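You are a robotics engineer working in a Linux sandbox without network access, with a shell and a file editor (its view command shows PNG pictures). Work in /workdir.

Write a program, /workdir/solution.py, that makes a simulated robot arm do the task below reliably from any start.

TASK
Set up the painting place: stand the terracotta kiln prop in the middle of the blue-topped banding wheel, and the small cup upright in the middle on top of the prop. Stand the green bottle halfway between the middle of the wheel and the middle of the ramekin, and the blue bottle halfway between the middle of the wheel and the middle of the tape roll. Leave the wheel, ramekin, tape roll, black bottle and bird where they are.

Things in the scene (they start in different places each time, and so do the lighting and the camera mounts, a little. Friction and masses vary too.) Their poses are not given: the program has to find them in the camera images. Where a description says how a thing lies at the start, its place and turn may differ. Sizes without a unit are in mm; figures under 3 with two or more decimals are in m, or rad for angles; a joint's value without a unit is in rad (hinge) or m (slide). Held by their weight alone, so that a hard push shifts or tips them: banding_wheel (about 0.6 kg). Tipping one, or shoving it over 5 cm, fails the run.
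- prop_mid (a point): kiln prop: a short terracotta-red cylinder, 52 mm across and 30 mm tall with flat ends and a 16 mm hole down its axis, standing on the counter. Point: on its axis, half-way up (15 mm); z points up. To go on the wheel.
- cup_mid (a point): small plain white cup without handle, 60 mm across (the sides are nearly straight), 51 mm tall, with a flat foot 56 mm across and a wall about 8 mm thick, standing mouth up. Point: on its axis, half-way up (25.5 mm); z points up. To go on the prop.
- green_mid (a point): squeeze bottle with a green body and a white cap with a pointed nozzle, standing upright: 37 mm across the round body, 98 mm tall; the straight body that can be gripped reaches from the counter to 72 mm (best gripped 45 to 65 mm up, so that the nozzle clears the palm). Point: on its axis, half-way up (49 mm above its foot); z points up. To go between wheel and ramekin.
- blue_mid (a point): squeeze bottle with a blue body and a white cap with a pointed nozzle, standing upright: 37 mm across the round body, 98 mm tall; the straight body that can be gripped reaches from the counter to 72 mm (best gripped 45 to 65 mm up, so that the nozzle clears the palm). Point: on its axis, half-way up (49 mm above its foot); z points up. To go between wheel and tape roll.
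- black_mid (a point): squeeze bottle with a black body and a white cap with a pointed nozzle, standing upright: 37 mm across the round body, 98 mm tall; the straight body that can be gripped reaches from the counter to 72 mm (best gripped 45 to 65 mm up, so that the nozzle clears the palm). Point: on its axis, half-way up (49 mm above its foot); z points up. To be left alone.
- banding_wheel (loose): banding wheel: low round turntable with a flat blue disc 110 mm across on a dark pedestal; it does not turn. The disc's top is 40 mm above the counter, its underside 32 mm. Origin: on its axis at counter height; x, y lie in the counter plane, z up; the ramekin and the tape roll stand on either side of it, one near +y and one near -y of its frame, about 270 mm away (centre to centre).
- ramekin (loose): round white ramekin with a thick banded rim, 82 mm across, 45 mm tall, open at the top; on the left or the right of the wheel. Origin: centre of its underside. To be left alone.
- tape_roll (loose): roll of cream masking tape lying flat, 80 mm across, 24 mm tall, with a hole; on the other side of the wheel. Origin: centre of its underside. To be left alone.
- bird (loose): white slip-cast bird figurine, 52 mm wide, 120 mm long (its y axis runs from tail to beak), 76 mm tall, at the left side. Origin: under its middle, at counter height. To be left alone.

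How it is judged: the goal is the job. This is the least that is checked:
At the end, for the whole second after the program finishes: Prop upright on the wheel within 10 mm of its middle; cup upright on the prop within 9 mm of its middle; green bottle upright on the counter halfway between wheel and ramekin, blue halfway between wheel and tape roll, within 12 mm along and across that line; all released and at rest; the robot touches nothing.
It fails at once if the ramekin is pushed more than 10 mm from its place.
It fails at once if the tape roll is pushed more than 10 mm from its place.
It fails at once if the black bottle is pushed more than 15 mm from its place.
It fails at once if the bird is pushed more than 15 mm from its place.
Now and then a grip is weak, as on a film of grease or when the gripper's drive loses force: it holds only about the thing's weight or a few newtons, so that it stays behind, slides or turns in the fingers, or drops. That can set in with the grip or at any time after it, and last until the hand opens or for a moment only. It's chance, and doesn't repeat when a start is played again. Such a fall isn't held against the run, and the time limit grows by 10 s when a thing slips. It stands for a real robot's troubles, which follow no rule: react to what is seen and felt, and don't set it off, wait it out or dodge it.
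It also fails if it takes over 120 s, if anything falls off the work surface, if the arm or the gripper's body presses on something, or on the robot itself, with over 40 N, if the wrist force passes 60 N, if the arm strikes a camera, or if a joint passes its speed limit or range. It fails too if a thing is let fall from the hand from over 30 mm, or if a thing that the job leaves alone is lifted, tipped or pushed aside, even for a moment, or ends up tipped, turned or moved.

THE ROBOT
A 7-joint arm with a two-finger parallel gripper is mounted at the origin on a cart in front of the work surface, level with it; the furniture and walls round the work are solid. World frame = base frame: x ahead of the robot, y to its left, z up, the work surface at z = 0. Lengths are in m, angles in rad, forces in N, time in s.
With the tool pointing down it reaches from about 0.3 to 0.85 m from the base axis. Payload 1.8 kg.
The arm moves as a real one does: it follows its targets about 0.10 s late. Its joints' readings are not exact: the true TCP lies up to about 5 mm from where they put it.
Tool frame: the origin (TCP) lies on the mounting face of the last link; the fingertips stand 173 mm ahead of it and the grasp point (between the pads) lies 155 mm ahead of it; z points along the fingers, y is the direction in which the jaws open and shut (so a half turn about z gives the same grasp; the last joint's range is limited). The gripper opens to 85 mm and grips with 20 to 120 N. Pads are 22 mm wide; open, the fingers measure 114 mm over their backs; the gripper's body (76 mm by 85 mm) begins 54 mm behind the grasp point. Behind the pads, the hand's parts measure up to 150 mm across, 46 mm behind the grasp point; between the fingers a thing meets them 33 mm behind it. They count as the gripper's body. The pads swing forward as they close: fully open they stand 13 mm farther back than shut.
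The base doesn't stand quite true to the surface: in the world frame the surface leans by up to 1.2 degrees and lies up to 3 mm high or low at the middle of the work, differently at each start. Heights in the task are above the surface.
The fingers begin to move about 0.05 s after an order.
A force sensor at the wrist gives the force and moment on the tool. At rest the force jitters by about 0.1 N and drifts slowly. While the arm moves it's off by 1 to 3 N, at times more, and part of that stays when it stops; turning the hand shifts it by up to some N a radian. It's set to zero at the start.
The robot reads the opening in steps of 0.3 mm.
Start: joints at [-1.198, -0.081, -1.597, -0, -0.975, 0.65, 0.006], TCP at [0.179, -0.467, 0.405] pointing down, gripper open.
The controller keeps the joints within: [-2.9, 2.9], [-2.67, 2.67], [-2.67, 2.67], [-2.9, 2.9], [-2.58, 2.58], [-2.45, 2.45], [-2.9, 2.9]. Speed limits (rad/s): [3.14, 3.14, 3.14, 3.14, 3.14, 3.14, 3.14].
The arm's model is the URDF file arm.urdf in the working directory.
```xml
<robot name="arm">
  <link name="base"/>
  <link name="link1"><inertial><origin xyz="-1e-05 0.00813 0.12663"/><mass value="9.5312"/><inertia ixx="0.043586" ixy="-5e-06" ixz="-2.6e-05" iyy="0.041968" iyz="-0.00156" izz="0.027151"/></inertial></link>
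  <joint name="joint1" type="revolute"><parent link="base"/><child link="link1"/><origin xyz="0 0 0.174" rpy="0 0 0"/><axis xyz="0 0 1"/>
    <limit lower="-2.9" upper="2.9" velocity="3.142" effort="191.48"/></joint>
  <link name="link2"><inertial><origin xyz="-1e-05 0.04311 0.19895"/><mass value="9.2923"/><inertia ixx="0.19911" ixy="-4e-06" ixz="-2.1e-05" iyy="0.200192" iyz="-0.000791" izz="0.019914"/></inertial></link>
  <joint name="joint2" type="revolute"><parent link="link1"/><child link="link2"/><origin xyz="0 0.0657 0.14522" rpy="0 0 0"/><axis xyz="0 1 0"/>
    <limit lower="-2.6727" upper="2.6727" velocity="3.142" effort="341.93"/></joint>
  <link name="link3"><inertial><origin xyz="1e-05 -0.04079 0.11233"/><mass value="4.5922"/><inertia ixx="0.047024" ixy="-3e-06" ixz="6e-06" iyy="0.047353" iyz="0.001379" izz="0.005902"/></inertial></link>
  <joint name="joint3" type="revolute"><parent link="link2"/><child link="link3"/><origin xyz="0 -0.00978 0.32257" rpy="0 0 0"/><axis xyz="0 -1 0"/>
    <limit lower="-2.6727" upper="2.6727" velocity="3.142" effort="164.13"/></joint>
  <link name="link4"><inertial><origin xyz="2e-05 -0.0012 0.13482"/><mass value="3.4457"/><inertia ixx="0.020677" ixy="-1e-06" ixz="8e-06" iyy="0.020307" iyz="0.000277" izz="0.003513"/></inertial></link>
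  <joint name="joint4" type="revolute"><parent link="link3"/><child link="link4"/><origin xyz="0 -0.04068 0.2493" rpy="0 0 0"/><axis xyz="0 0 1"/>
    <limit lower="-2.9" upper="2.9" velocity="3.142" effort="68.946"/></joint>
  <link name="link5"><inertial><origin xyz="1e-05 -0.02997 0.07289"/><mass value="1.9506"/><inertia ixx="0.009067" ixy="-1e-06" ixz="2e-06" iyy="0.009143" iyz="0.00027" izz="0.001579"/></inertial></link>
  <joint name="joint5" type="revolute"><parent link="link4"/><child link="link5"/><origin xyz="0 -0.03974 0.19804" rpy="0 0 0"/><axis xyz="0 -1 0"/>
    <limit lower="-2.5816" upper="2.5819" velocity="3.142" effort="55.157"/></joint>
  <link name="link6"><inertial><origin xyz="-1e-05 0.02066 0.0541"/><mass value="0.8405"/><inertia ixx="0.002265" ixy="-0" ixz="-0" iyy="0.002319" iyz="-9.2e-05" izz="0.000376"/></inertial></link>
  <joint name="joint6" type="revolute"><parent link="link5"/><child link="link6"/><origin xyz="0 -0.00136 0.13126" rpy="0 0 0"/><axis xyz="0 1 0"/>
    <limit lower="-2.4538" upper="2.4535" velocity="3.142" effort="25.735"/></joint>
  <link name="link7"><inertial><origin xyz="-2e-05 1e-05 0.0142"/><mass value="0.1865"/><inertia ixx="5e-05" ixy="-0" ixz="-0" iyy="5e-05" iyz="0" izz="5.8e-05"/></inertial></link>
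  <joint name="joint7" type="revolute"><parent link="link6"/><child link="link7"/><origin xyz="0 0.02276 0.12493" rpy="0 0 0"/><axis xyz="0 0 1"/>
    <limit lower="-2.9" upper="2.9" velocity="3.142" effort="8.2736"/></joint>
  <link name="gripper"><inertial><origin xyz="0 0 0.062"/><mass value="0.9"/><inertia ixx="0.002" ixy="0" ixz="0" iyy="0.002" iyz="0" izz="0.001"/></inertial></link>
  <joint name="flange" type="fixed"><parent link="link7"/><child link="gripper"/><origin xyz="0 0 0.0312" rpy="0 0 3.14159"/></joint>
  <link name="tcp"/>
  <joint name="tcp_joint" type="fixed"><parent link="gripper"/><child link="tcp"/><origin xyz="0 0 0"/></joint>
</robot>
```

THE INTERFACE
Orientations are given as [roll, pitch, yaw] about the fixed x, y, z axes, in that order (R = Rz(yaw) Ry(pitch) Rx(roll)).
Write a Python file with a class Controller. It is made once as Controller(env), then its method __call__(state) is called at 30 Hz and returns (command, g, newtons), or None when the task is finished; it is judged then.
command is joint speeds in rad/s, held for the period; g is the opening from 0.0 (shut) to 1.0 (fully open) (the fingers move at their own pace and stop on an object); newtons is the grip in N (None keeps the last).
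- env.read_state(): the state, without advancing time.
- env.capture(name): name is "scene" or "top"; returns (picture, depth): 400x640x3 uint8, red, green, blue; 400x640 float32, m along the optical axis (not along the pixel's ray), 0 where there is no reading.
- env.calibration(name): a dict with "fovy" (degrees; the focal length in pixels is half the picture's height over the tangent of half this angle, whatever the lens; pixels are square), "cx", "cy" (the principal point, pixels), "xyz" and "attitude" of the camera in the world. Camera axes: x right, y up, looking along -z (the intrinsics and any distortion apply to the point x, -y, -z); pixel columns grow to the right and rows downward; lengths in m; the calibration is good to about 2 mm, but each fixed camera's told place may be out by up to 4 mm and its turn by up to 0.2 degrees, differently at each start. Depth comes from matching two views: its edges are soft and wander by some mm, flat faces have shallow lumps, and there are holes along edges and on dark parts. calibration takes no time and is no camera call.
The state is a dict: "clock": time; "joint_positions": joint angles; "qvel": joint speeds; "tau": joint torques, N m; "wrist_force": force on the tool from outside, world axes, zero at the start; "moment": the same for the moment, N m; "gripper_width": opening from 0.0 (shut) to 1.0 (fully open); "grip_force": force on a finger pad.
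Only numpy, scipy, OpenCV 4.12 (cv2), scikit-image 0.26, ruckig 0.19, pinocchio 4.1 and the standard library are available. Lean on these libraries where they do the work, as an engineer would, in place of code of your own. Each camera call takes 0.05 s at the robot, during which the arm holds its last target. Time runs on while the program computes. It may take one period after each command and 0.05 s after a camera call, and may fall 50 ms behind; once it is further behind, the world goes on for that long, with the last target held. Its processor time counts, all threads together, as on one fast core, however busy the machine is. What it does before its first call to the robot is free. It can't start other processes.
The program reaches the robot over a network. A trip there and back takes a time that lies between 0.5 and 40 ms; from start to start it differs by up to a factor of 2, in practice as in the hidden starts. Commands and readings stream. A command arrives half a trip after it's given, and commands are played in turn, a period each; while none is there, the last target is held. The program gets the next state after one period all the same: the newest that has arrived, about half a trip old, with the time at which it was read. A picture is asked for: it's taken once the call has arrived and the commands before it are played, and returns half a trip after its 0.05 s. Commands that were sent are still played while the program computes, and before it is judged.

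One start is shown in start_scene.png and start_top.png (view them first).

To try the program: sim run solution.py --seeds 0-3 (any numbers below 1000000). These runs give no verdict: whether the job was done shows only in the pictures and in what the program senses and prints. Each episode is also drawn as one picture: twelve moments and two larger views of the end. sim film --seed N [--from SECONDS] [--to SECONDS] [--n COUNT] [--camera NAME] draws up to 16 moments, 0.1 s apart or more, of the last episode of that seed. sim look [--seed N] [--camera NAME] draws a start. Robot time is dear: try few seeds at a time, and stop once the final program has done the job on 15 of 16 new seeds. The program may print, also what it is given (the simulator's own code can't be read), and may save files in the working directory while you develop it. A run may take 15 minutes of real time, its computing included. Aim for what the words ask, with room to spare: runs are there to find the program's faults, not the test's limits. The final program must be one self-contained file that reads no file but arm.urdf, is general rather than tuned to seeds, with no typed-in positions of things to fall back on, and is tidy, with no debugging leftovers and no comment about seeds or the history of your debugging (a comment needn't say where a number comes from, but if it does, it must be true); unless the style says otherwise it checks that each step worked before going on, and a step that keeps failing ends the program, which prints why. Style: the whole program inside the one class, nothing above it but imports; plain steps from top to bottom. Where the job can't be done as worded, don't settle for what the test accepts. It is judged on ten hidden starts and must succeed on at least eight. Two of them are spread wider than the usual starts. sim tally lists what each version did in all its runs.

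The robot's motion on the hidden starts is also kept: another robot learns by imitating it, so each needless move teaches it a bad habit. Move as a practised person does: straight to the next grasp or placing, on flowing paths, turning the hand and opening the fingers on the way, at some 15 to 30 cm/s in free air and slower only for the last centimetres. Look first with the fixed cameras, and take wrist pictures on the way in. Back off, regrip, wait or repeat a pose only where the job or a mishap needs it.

View /workdir/start_scene.png

View /workdir/start_top.png

```bash
cd /workdir; ls -la; sim --help; sim run --help; sim look --help; sim film --help; nproc; python --version
```

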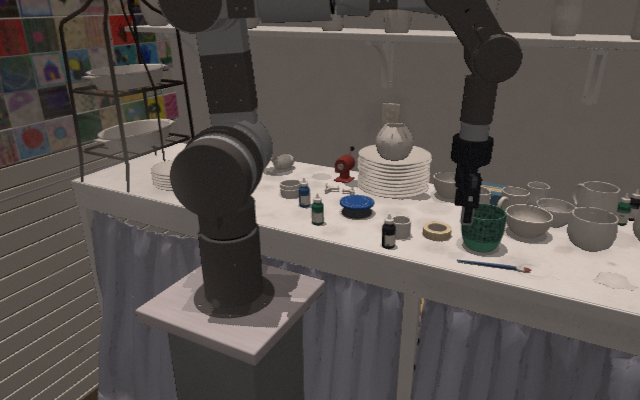

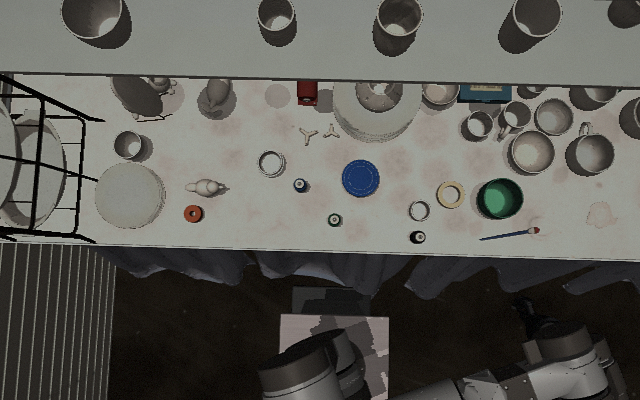

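```text
total 804
drwxr-xr-x  3 agent agent   4096 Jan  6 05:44 .
drwxr-xr-x 23 root  root    4096 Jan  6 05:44 ..
-rw-r--r--  1 agent agent   3490 Jan  1  1970 arm.urdf
drwxr-xr-x  2 agent agent   4096 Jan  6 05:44 pics
-rw-r--r--  1 agent agent 379879 Jan  1  1970 start_scene.png
-rw-r--r--  1 agent agent 422316 Jan  1  1970 start_top.png
usage: sim [-h] {run,look,film,tally} ...

positional arguments:
  {run,look,film,tally}

options:
  -h, --help            show this help message and exit
usage: sim run [-h] [--seeds SEEDS] [--film] program

positional arguments:
  program

options:
  -h, --help     show this help message and exit
  --seeds SEEDS
  --film
usage: sim look [-h] [--seed SEED] [--camera CAMERA]

options:
  -h, --help       show this help message and exit
  --seed SEED
  --camera CAMERA
usage: sim film [-h] [--seed SEED] [--from START] [--to STOP] [--n N]
                [--camera CAMERA]

options:
  -h, --help       show this help message and exit
  --seed SEED
  --from START
  --to STOP
  --n N
  --camera CAMERA
4
Python 3.13.15
```

```bash
cd /workdir; mkdir -p data; cat > probe.py <<'E'
import numpy as np, pickle, glob, time
class Controller:
    def __init__(s, env):
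        d={'state':env.read_state()}
        for n in ('top','scene'):
            d[n+'_cal']=env.calibration(n)
            d[n]=[env.capture(n) for _ in range(3)]
        d['state2']=env.read_state()
        print(d['top_cal'],d['scene_cal'],d['state'],d['state2']['clock'])
        k=len(glob.glob('/workdir/data/p*.pkl'))
        import hashlib
        h=hashlib.md5(d['top'][0][0].tobytes()).hexdigest()[:6]
        pickle.dump(d,open(f'data/p_{h}.pkl','wb')); print(h)
    def __call__(s,state): return None
E
time sim run probe.py --seeds 0-7; ls data pics
```

```text
seed 0: ran (1.6 s)
  peaks (forces smoothed over 0.04 s; joint_speed as a share of its limit): {'wrist_N': 0.85, 'joint_speed': 0.01}
  printed:
    {'fovy': 41.54974160705331, 'cx': 317.3208549566608, 'cy': 190.44975727891452, 'xyz': array([0.36185842, 0.04932132, 1.56347691]), 'attitude': array([ 0.093274 ,  0.0093699, -1.5667067])} {'fovy': 44.85252382514766, 'cx': 323.2038541831325, 'cy': 197.61115129242896, 'xyz': array([-0.75295143, -0.65330809,  0.62155621]), 'attitude': array([ 1.19151469,  0.03902061, -1.07840048])} {'clock': 0.0, 'joint_positions': array([-1.19779903e+00, -7.58423360e-02, -1.60903293e+00,  1.32593138e-03,
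           -9.77352157e-01,  6.50406946e-01,  6.24129004e-03]), 'qvel': array([-0.00222629,  0.01939163, -0.03317741,  0.00472599, -0.01119778,
            0.0097806 ,  0.00017014]), 'tau': array([-2.47076710e-01, -3.32339144e+01,  3.69890144e+01, -1.74900767e+00,
            2.18152100e+00,  1.03041334e-02,  2.36399061e-02]), 'wrist_force': array([0., 0., 0.]), 'moment': array([-0.00183341, -0.00118592, -0.00275774]), 'grip_force': 0.0, 'gripper_width': 1.0008196721311475} 0.3
    664395
seed 1: ran (1.6 s)
  peaks (forces smoothed over 0.04 s; joint_speed as a share of its limit): {'wrist_N': 0.85, 'joint_speed': 0.01}
  printed:
    {'fovy': 41.54974160705331, 'cx': 317.3208549566608, 'cy': 190.44975727891452, 'xyz': array([0.38937982, 0.05698688, 1.55953952]), 'attitude': array([ 0.0554549 , -0.00667473, -1.59004436])} {'fovy': 44.85252382514766, 'cx': 323.2038541831325, 'cy': 197.61115129242896, 'xyz': array([-0.72723971, -0.62784722,  0.65170491]), 'attitude': array([ 1.17280157,  0.01085332, -1.06828893])} {'clock': 0.0, 'joint_positions': array([-1.19795489e+00, -7.57728755e-02, -1.60906021e+00,  1.22067036e-03,
           -9.77254657e-01,  6.50436412e-01,  6.18907489e-03]), 'qvel': array([-0.00207462,  0.0199903 , -0.03108266,  0.00553761, -0.01022085,
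            0.00888982,  0.0010283 ]), 'tau': array([ 4.68280157e-01, -3.34864804e+01,  3.69658863e+01, -1.60662947e+00,
            2.20258841e+00,  3.80493435e-02,  2.32286237e-02]), 'wrist_force': array([0., 0., 0.]), 'moment': array([ 0.00272136, -0.00622635,  0.00184213]), 'grip_force': 0.0, 'gripper_width': 1.0008196721311475} 0.3
    68c7ee
seed 2: ran (1.6 s)
  peaks (forces smoothed over 0.04 s; joint_speed as a share of its limit): {'wrist_N': 0.82, 'joint_speed': 0.01}
  printed:
    {'fovy': 41.54974160705331, 'cx': 317.3208549566608, 'cy': 190.44975727891452, 'xyz': array([0.34251054, 0.02673354, 1.58312838]), 'attitude': array([ 0.09327006,  0.01880251, -1.59980742])} {'fovy': 44.85252382514766, 'cx': 323.2038541831325, 'cy': 197.61115129242896, 'xyz': array([-0.75940762, -0.6569911 ,  0.62205938]), 'attitude': array([ 1.19223387,  0.00701092, -1.06725986])} {'clock': 0.0, 'joint_positions': array([-1.19769476e+00, -7.58276450e-02, -1.60905495e+00,  1.34205530e-03,
           -9.77379211e-01,  6.50506732e-01,  6.20699707e-03]), 'qvel': array([ 4.28342250e-05,  2.04500106e-02, -3.16338188e-02,  3.89591644e-03,
           -1.09028810e-02,  7.97868073e-03,  2.82177508e-04]), 'tau': array([-4.12200118e-01, -3.31685171e+01,  3.69699548e+01, -1.77557773e+00,
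            2.19532167e+00,  8.43049295e-03, -4.06210314e-03]), 'wrist_force': array([0., 0., 0.]), 'moment': array([ 0.00068537,  0.0035756 , -0.00194741]), 'grip_force': 0.0, 'gripper_width': 1.0008196721311475} 0.3
    525f73
seed 3: ran (1.61 s)
  peaks (forces smoothed over 0.04 s; joint_speed as a share of its limit): {'wrist_N': 0.87, 'joint_speed': 0.01}
  printed:
    {'fovy': 41.54974160705331, 'cx': 317.3208549566608, 'cy': 190.44975727891452, 'xyz': array([0.33225175, 0.03907856, 1.57445857]), 'attitude': array([ 0.09832944,  0.00983633, -1.58322816])} {'fovy': 44.85252382514766, 'cx': 323.2038541831325, 'cy': 197.61115129242896, 'xyz': array([-0.76069061, -0.64063412,  0.60980124]), 'attitude': array([ 1.20761794, -0.02930164, -1.04629144])} {'clock': 0.0, 'joint_positions': array([-1.19765232e+00, -7.57226436e-02, -1.60906315e+00,  1.39217672e-03,
           -9.77250198e-01,  6.50358905e-01,  6.21517490e-03]), 'qvel': array([-4.28627269e-04,  2.06596104e-02, -3.28302952e-02,  3.86980309e-03,
           -1.14677825e-02,  6.80215765e-03, -4.59453359e-05]), 'tau': array([-6.47765835e-01, -3.38326723e+01,  3.69224895e+01, -1.87008754e+00,
            2.12063229e+00,  7.15179938e-02,  2.85727219e-02]), 'wrist_force': array([0., 0., 0.]), 'moment': array([-0.00181119, -0.00251788, -0.00385027]), 'grip_force': 0.0, 'gripper_width': 1.0008196721311475} 0.3083
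    d82202
seed 4: ran (1.61 s)
  peaks (forces smoothed over 0.04 s; joint_speed as a share of its limit): {'wrist_N': 0.11, 'joint_speed': 0.0}
  printed:
    {'fovy': 41.54974160705331, 'cx': 317.3208549566608, 'cy': 190.44975727891452, 'xyz': array([0.38363805, 0.05927002, 1.55956876]), 'attitude': array([ 0.08364798, -0.00874477, -1.60227405])} {'fovy': 44.85252382514766, 'cx': 323.2038541831325, 'cy': 197.61115129242896, 'xyz': array([-0.73380665, -0.62328771,  0.67046201]), 'attitude': array([ 1.15562345, -0.00233726, -1.07211486])} {'clock': 0.0, 'joint_positions': array([-1.19794901e+00, -7.55710709e-02, -1.59725370e+00,  1.28519559e-03,
           -9.77429620e-01,  6.50467208e-01,  6.15774498e-03]), 'qvel': array([ 0.00068256, -0.00065265,  0.00024136,  0.00082729, -0.00027148,
            0.00125894,  0.00032463]), 'tau': array([ 3.90620693e-01, -3.40314171e+01,  4.68737635e+01, -1.65285232e+00,
            2.22381398e+00,  4.81863613e-02, -1.02384101e-02]), 'wrist_force': array([0., 0., 0.]), 'moment': array([ 0.00715156, -0.00513655,  0.00767995]), 'grip_force': 0.0, 'gripper_width': 1.0008196721311475} 0.3083
    ee8bbc
seed 5: ran (1.6 s)
  peaks (forces smoothed over 0.04 s; joint_speed as a share of its limit): {'wrist_N': 0.85, 'joint_speed': 0.01}
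  printed:
    {'fovy': 41.54974160705331, 'cx': 317.3208549566608, 'cy': 190.44975727891452, 'xyz': array([0.33972864, 0.02709696, 1.58371004]), 'attitude': array([ 0.09940633,  0.01560502, -1.58928905])} {'fovy': 44.85252382514766, 'cx': 323.2038541831325, 'cy': 197.61115129242896, 'xyz': array([-0.74699217, -0.6306426 ,  0.61632112]), 'attitude': array([ 1.21183863,  0.02816355, -1.07887151])} {'clock': 0.0, 'joint_positions': array([-1.19772683e+00, -7.58945416e-02, -1.60907411e+00,  1.28757721e-03,
           -9.77361447e-01,  6.50473708e-01,  6.14982776e-03]), 'qvel': array([-0.00126877,  0.01888823, -0.0321349 ,  0.0046039 , -0.0103486 ,
            0.0062595 , -0.0006681 ]), 'tau': array([-3.58528615e-01, -3.29696036e+01,  3.70149725e+01, -1.79641809e+00,
            2.20319949e+00, -1.38904701e-02,  3.40784583e-02]), 'wrist_force': array([0., 0., 0.]), 'moment': array([-0.00060439,  0.00161776,  0.00259328]), 'grip_force': 0.0, 'gripper_width': 1.0008196721311475} 0.3
    1736d2
seed 6: ran (1.6 s)
  peaks (forces smoothed over 0.04 s; joint_speed as a share of its limit): {'wrist_N': 0.79, 'joint_speed': 0.01}
  printed:
    {'fovy': 41.54974160705331, 'cx': 317.3208549566608, 'cy': 190.44975727891452, 'xyz': array([0.3704144 , 0.02958301, 1.58837665]), 'attitude': array([ 0.07382168,  0.00648251, -1.54780501])} {'fovy': 44.85252382514766, 'cx': 323.2038541831325, 'cy': 197.61115129242896, 'xyz': array([-0.72647804, -0.62246048,  0.66935461]), 'attitude': array([ 1.1719901 ,  0.0290058 , -1.07885272])} {'clock': 0.0, 'joint_positions': array([-1.19794146e+00, -7.58327266e-02, -1.60906295e+00,  1.24510271e-03,
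           -9.77372532e-01,  6.50479996e-01,  6.19541550e-03]), 'qvel': array([-7.09939701e-04,  1.92431579e-02, -3.26874926e-02,  5.02043481e-03,
           -1.23248677e-02,  6.06682404e-03, -7.46305158e-06]), 'tau': array([ 3.24826765e-01, -3.33212265e+01,  3.69711126e+01, -1.65422429e+00,
            2.14818030e+00,  3.16932381e-02,  5.37711691e-03]), 'wrist_force': array([0., 0., 0.]), 'moment': array([0.00314628, 0.00114497, 0.00145927]), 'grip_force': 0.0, 'gripper_width': 1.0008196721311475} 0.3
    b57eef
seed 7: ran (1.6 s)
  peaks (forces smoothed over 0.04 s; joint_speed as a share of its limit): {'wrist_N': 0.84, 'joint_speed': 0.01}
  printed:
    {'fovy': 41.54974160705331, 'cx': 317.3208549566608, 'cy': 190.44975727891452, 'xyz': array([0.35082578, 0.04002311, 1.55416561]), 'attitude': array([ 0.08625735, -0.00607489, -1.58755129])} {'fovy': 44.85252382514766, 'cx': 323.2038541831325, 'cy': 197.61115129242896, 'xyz': array([-0.7723178 , -0.65130203,  0.60274383]), 'attitude': array([ 1.22395379,  0.02355648, -1.08664441])} {'clock': 0.0, 'joint_positions': array([-1.19769562e+00, -7.58280761e-02, -1.60907607e+00,  1.31435453e-03,
           -9.77343935e-01,  6.50444695e-01,  6.19424490e-03]), 'qvel': array([-0.00061375,  0.0201301 , -0.03125785,  0.00381945, -0.00989479,
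            0.00922141, -0.00027948]), 'tau': array([-5.67483269e-01, -3.31776625e+01,  3.69557229e+01, -1.78294541e+00,
            2.18114107e+00, -2.07127392e-02,  2.54692515e-02]), 'wrist_force': array([0., 0., 0.]), 'moment': array([-0.00384058,  0.00257198,  0.00696766]), 'grip_force': 0.0, 'gripper_width': 1.0008196721311475} 0.3
    0ef20b
8 run
data:
p_0ef20b.pkl
p_1736d2.pkl
p_525f73.pkl
p_664395.pkl
p_68c7ee.pkl
p_b57eef.pkl
p_d82202.pkl
p_ee8bbc.pkl

pics:

real	0m48.252s
user	0m0.041s
sys	0m0.016s
```

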